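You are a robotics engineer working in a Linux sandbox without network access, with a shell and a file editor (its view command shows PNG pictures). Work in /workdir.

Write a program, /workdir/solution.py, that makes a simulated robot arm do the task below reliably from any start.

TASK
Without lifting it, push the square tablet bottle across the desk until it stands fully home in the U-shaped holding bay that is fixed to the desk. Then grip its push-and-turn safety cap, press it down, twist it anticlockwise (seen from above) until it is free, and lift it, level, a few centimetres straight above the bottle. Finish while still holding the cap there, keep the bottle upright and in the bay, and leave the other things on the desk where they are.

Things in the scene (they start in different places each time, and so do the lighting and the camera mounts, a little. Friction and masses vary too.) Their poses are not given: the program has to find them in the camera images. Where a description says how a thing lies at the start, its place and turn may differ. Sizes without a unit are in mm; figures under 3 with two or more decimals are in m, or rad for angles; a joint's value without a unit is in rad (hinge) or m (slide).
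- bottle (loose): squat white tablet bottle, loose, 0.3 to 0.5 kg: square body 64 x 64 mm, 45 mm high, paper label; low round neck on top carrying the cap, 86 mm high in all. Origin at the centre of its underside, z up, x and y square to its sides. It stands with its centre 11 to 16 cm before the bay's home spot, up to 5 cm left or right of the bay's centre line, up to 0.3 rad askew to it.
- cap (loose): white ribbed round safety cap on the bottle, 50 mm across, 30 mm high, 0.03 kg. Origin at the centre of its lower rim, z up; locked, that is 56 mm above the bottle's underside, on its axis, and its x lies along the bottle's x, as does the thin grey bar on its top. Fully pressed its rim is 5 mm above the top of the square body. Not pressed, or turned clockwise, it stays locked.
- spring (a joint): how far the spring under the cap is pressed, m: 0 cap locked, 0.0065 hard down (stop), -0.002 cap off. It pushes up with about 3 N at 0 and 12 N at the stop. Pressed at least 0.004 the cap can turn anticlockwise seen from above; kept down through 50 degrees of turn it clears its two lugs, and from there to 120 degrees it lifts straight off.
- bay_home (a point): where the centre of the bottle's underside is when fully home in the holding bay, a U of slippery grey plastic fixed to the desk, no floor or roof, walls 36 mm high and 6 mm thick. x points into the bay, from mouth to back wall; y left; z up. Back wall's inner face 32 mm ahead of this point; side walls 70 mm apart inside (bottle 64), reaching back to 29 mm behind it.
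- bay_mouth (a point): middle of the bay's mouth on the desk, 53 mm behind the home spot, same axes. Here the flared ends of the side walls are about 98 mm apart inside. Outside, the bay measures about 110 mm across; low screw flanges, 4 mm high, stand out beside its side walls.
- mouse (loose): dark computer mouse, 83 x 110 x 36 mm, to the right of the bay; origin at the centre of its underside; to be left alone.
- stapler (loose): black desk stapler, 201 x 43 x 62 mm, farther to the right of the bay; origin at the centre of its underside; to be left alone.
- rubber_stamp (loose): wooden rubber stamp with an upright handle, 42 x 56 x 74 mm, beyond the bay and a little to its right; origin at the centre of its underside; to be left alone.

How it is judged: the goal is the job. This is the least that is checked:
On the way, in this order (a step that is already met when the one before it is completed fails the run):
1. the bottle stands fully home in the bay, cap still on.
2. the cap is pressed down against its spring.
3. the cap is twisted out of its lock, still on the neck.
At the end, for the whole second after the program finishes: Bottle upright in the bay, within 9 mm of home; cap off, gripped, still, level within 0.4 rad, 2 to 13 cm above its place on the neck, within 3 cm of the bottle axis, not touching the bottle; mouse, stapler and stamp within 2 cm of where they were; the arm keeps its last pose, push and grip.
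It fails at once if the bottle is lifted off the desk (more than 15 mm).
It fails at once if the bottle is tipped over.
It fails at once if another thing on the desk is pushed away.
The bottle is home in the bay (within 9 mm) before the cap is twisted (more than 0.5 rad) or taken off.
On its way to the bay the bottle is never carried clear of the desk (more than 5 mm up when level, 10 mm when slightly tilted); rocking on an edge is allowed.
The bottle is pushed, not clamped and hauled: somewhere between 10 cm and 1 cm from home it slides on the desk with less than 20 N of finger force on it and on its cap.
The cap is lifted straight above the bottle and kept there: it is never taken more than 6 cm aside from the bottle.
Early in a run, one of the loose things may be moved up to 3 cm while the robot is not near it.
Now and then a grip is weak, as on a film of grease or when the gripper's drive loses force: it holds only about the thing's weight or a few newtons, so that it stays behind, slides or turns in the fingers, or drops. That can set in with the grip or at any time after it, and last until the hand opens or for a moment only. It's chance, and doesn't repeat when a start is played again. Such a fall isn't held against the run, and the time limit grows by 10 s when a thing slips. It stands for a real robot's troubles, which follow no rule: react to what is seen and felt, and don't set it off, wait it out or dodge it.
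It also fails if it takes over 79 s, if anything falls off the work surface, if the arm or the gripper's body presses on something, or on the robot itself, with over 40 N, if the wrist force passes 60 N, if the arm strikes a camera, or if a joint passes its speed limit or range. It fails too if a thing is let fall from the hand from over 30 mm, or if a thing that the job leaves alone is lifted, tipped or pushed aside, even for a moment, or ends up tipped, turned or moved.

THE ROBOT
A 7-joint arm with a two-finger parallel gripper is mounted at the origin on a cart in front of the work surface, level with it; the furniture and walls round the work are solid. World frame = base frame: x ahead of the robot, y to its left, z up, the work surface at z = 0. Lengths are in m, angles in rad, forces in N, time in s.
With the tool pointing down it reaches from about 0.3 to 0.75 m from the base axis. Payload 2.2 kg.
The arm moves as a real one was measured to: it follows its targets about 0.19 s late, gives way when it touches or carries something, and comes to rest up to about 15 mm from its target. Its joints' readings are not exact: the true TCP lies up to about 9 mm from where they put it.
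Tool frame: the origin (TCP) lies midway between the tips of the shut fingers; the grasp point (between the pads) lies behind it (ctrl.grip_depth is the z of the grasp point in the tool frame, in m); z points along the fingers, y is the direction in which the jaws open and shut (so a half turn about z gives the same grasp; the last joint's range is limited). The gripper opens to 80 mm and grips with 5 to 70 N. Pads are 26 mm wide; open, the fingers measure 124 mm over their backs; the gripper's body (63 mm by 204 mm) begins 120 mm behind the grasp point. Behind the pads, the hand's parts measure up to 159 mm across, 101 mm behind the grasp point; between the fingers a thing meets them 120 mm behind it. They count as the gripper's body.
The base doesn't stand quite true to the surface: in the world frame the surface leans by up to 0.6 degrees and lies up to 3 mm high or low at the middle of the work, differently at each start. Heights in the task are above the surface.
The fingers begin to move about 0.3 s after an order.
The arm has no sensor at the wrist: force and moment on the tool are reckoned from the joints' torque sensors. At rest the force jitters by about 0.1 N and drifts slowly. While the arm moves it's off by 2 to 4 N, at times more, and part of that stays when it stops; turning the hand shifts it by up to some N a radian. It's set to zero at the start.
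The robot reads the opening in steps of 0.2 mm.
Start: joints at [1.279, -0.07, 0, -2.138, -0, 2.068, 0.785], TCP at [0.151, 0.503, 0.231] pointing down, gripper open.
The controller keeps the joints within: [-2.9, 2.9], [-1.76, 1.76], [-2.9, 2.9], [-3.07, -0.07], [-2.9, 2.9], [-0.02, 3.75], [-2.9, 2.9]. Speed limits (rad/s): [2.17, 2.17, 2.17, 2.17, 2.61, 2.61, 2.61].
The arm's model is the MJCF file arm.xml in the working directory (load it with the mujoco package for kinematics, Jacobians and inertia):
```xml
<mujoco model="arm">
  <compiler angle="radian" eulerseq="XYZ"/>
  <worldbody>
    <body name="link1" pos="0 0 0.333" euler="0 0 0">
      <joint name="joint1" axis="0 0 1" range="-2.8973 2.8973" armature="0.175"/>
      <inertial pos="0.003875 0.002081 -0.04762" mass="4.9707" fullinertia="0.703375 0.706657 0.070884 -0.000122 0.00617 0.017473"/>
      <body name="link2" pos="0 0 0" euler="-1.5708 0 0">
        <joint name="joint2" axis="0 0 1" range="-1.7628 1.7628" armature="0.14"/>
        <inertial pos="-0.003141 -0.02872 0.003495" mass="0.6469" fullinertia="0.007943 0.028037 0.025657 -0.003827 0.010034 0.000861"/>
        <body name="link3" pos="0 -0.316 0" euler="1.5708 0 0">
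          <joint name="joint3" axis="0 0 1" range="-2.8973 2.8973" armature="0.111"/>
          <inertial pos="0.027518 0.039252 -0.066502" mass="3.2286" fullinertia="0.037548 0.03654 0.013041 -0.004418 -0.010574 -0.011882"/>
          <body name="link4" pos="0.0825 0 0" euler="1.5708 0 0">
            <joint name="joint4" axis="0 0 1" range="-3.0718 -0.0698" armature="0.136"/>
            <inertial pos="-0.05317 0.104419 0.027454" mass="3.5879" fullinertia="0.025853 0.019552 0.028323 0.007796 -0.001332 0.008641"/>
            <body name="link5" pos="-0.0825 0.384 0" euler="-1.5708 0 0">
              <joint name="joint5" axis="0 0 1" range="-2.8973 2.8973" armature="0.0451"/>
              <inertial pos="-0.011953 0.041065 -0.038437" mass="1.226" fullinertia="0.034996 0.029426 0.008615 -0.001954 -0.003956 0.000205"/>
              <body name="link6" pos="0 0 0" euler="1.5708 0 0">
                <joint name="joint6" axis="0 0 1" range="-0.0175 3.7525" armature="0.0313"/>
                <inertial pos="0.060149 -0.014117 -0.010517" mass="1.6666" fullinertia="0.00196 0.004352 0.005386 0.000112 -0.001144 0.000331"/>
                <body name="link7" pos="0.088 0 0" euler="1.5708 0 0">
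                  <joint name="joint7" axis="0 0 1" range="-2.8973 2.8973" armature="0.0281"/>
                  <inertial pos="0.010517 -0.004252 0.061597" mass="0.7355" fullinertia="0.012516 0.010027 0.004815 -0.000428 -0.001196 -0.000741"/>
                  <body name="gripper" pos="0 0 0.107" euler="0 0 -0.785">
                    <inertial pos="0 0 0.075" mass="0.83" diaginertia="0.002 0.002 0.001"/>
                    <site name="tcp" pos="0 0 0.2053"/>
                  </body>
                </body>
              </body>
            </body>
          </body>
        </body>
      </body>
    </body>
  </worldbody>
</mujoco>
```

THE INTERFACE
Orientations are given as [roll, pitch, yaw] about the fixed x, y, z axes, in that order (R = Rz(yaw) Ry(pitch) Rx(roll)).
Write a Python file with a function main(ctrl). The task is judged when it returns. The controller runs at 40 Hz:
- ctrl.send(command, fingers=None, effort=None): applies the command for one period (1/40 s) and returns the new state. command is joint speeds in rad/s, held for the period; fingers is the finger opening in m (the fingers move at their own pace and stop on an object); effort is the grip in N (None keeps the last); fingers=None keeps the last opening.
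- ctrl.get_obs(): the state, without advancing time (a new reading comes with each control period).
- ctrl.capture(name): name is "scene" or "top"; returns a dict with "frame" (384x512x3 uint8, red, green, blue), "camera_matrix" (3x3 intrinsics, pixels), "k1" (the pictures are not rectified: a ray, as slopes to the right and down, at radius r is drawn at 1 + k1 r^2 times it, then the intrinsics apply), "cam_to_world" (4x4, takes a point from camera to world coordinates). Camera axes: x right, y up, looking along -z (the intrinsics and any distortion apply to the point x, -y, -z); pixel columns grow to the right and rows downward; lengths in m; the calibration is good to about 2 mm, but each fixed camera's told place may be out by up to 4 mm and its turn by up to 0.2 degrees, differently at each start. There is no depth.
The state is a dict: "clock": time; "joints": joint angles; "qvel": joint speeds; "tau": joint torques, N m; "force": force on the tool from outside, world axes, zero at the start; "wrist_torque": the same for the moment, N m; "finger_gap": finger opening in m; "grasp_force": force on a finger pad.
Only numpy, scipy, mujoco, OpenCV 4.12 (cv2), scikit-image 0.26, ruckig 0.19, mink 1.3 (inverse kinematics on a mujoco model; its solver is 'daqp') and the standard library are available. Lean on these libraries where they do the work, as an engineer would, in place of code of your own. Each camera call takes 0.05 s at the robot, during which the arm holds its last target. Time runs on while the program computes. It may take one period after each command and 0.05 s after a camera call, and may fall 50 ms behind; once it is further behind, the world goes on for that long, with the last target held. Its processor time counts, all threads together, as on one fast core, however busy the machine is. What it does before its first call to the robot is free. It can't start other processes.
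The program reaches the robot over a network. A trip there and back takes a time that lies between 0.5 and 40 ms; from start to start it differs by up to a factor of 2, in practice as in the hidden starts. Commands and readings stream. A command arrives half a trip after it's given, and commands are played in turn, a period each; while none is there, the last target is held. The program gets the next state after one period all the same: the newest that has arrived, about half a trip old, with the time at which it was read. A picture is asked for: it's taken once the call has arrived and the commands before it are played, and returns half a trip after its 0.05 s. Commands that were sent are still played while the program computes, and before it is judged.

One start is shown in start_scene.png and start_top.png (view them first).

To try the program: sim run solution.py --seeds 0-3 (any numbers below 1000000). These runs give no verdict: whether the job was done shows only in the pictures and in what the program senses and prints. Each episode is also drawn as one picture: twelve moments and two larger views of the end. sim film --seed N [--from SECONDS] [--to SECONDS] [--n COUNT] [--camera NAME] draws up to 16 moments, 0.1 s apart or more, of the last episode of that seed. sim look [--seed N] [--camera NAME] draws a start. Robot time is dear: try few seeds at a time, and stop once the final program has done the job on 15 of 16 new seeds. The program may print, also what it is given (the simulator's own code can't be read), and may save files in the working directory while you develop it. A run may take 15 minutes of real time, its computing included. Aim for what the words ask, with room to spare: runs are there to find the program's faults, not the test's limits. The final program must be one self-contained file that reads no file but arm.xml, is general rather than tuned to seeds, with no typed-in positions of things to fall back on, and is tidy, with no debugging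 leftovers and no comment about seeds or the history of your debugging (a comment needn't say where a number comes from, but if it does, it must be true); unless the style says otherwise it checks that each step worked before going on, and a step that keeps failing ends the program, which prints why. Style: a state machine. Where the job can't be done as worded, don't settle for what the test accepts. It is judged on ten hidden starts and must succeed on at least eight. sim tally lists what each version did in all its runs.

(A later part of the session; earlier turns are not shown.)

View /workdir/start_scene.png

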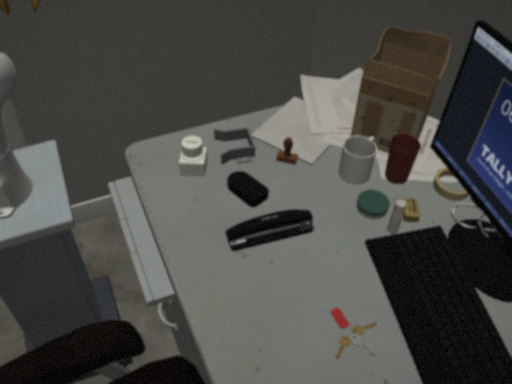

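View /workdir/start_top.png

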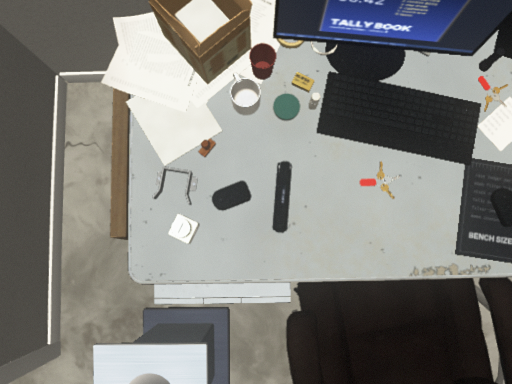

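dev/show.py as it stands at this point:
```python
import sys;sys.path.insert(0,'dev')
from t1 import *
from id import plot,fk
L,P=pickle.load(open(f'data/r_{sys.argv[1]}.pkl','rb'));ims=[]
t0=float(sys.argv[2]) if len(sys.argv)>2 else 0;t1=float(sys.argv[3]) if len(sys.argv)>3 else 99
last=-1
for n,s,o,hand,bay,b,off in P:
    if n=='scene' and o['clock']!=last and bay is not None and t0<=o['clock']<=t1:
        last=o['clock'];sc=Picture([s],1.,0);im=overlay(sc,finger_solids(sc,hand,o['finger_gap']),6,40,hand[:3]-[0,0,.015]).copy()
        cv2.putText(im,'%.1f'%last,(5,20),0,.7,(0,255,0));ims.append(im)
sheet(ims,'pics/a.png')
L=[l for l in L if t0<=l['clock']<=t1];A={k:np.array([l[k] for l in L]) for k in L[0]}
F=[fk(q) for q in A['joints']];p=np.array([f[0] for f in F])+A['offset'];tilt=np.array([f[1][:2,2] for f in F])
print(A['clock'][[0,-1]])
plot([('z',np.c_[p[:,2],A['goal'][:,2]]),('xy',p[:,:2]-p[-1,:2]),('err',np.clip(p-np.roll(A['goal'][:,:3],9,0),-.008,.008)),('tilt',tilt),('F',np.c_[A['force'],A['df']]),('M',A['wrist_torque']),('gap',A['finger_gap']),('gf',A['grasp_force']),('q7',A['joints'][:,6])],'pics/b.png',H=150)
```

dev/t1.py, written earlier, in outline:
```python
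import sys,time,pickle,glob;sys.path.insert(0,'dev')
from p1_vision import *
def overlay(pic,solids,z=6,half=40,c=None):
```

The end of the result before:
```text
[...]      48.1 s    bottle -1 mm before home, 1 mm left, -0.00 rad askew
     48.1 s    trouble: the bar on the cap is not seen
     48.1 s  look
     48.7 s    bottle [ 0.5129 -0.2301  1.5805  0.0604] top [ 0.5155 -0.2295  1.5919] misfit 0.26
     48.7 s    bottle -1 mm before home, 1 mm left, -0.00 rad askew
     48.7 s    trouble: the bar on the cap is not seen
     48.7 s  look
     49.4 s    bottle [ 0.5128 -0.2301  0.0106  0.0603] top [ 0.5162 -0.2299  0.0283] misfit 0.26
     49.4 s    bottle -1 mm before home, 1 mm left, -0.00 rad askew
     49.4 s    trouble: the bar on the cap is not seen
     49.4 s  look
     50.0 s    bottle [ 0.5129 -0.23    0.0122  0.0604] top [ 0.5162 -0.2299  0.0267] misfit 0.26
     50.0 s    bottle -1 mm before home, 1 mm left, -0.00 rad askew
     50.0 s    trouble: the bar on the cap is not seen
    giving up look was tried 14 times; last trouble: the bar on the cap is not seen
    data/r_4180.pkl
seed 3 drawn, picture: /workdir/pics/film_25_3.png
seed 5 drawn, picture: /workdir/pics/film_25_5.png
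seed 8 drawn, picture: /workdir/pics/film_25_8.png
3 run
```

```bash
cd /workdir; cp data/r_4180.pkl data/r_tilt.pkl; sim film --seed 8 --from 38.8 --to 42.2 --n 12 --camera scene; python dev/show.py 4180 37 43.6
python - <<'E'
import sys;sys.path.insert(0,'dev')
from t1 import *
ims=[]
for nm in ('4180','5213'):
  L,P=pickle.load(open(f'data/r_{nm}.pkl','rb'));bay=P[-1][4]
  for k in (-2,-1): ims.append(overlay(Picture([P[k][1]],1,0),[],9,26,at_height(bay[:2],.07)))
sheet(ims,'pics/a.png')
E
```

View /workdir/pics/a.png

View /workdir/pics/b.png

```text
picture: /workdir/pics/part_1_8.png
[37.    43.483]
```

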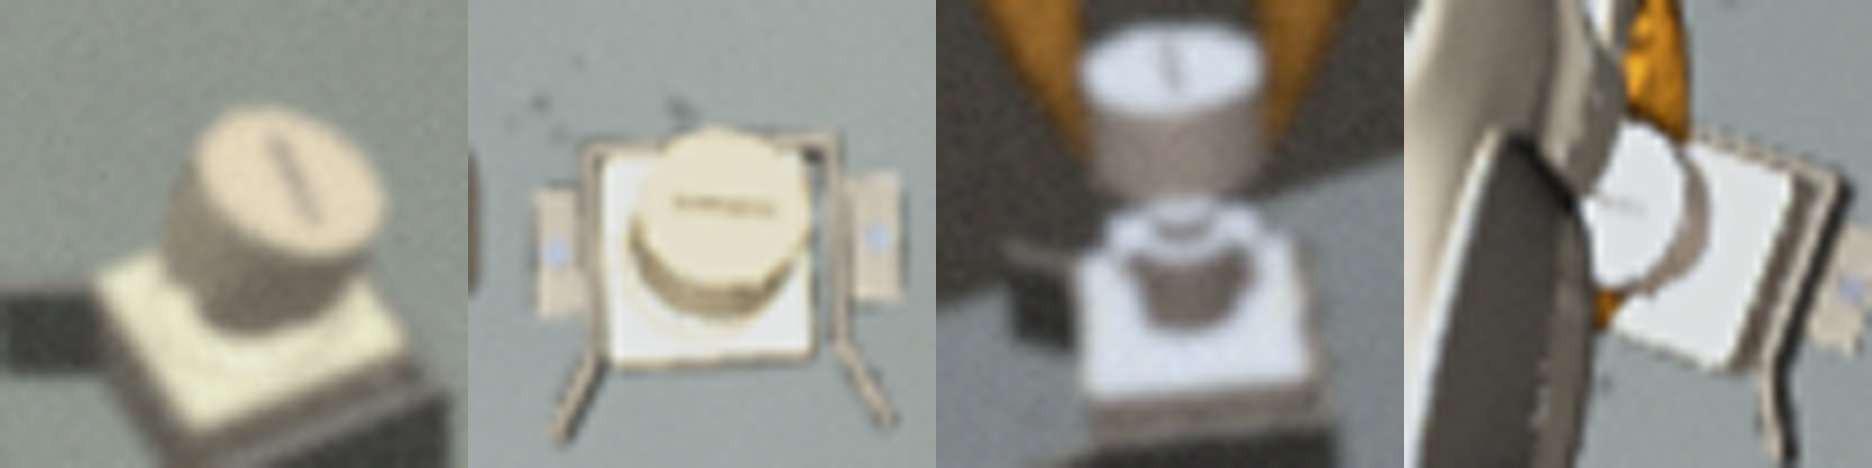

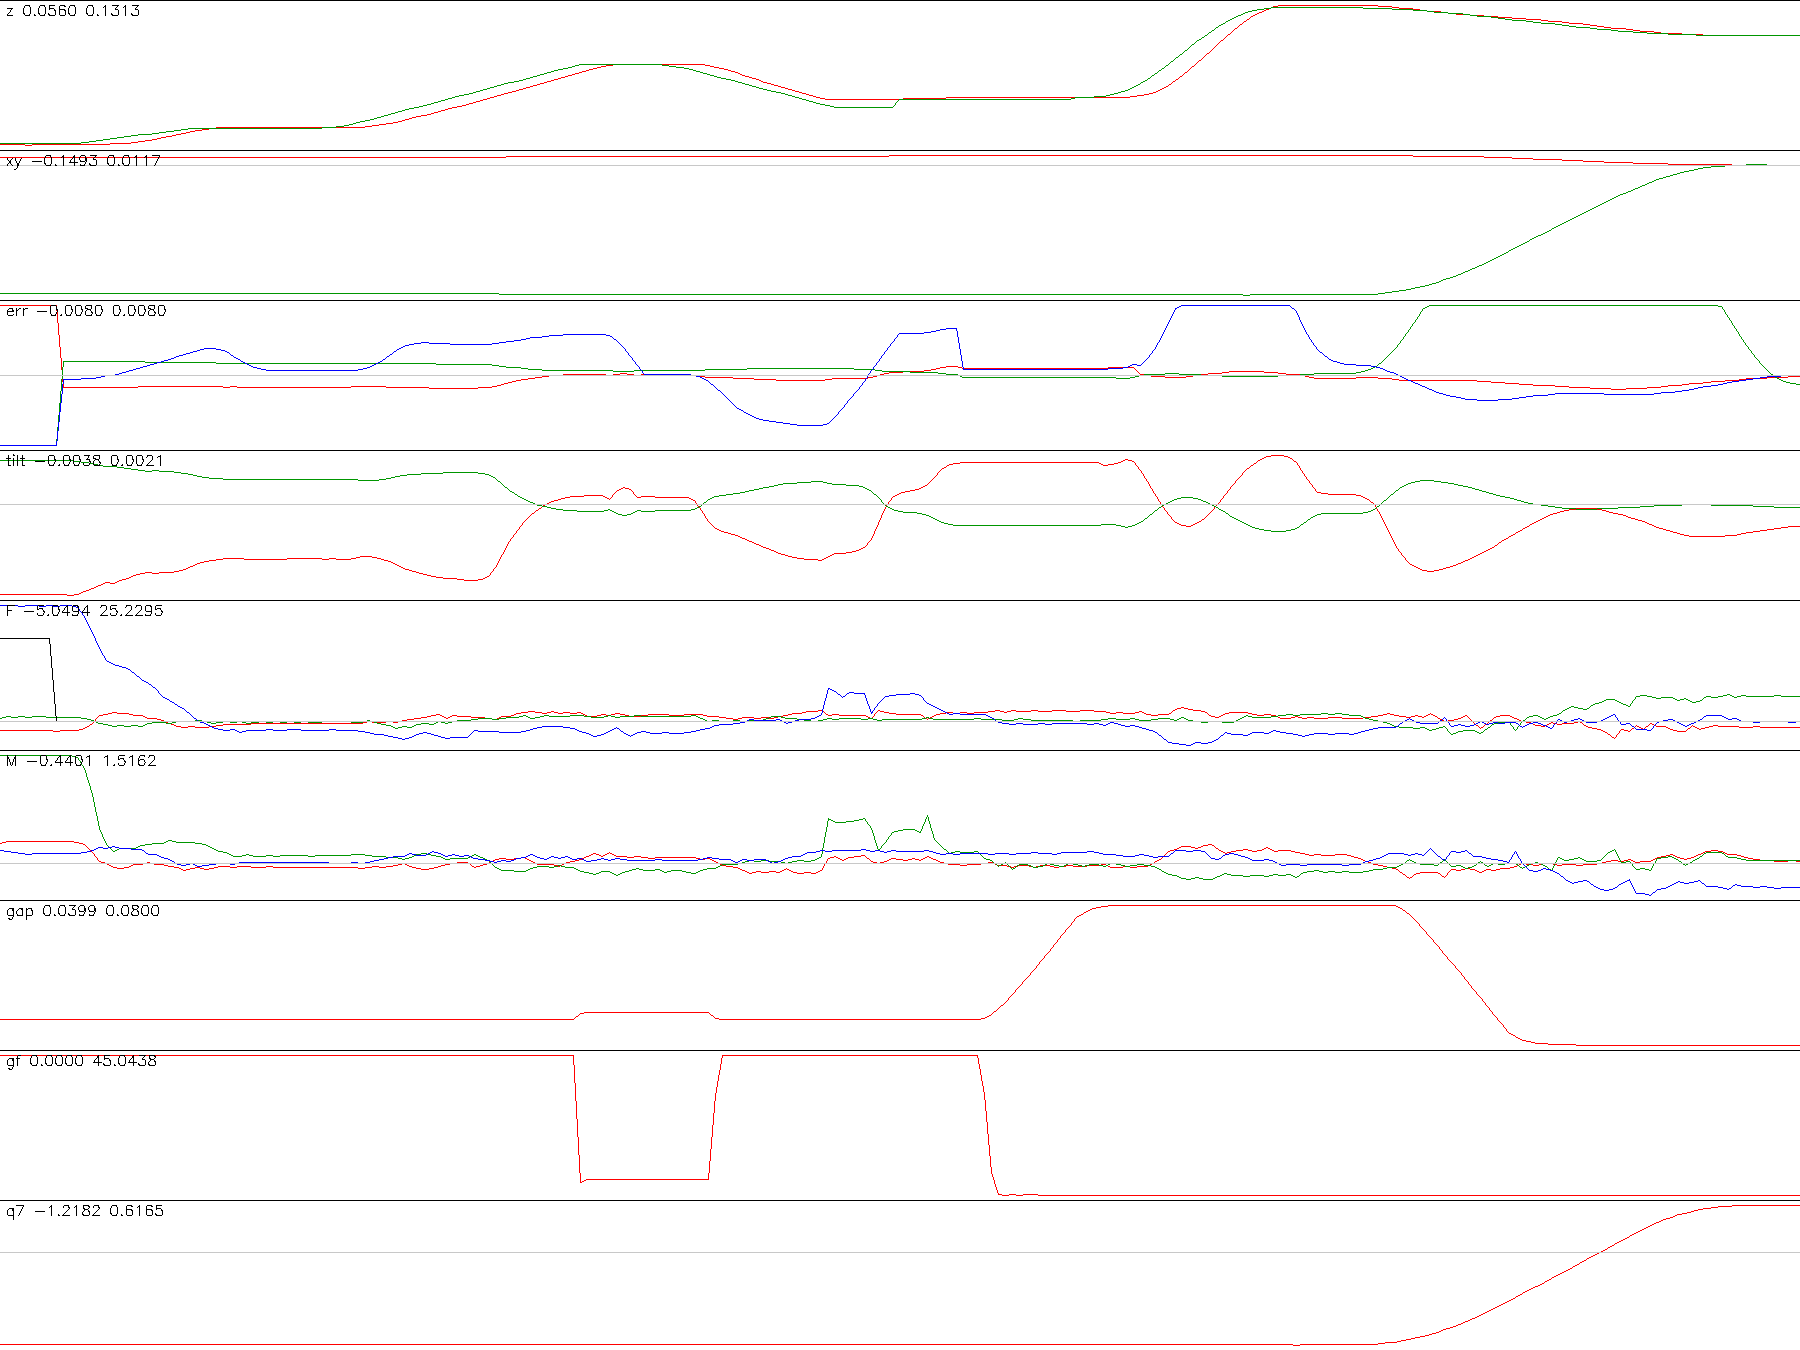

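```bash
cd /workdir; cat > dev/t12.py <<'E'
import sys,pickle;sys.path.insert(0,'dev')
from t1 import overlay,sheet
import dbg
from dbg import *
np.set_printoptions(precision=1,suppress=True)
ims=[];C=[]
o=dbg.Comparison
class K(o):
    def __init__(s,*a):o.__init__(s,*a);C.append(s)
dbg.Comparison=K
L,P=pickle.load(open(f'data/r_1017.pkl','rb'));zo=P[-1][-1][2];first=Picture([P[1][1],P[2][1]],1.,0)
for a,b in zip(P,P[1:]):
    n,s,ob,hand,bay,bo,off=a;g=ob['finger_gap']
    if n==b[0]=='scene' and ob is b[2] and bay is not None and abs(g-.04)<.002:
        sc=Picture([s,b[1]],1.,0);hand=hand+[0,0,zo-off[2],0];r=find_fingers(sc,first,hand,g);print(ob['clock'],hand*1e3,(r+off[:2])*1e3,len(C));c=C[-1];C.clear()
        ims.append(overlay(sc,finger_solids(sc,hand+[*r,0,0],g),6,25,hand[:3]+[0,0,.015]))
        for v in (c.seen*3,(c.seen-c.error)*3,c.error*8+120):
            im=np.zeros((50,50,3));a=np.zeros(c.used.shape+(3,));a[c.used]=v;a=a[-50:,:50];im[:a.shape[0],:a.shape[1]]=a
            ims.append(cv2.resize(np.clip(im,0,255).astype('uint8'),None,fx=6,fy=6,interpolation=0)[...,::-1])
sheet(ims,'pics/a.png',4)
E
python dev/t12.py
```

View /workdir/pics/a.png

```text
           fingers rough [-0. -0.] [-0. -0.] misfit 0.24 contrast 0.84
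3.3417 [ 437.7   34.7  114.1 -378.6] [-7.1 -3.3] 10
           fingers rough [-0.  0.] [-0.  0.] misfit 0.27 contrast 0.85
11.1 [ 437.5   34.2  114.9 -381.7] [-7.2 -2.6] 6
           fingers rough [-0.  0.] [0. 0.] misfit 0.26 contrast 0.84
19.3083 [ 435.    45.8  114.5 -383.8] [-7.2 -2.6] 6
           fingers rough [-0.  0.] [-0.  0.] misfit 0.25 contrast 0.81
30.2417 [ 582.5  -13.5  114.9 -376.4] [-7.9 -2.4] 10
           fingers rough [0. 0.] [0. 0.] misfit 0.26 contrast 0.86
45.0167 [ 581.3  -11.5  115.  -383.8] [-7.3  1.1] 10
```

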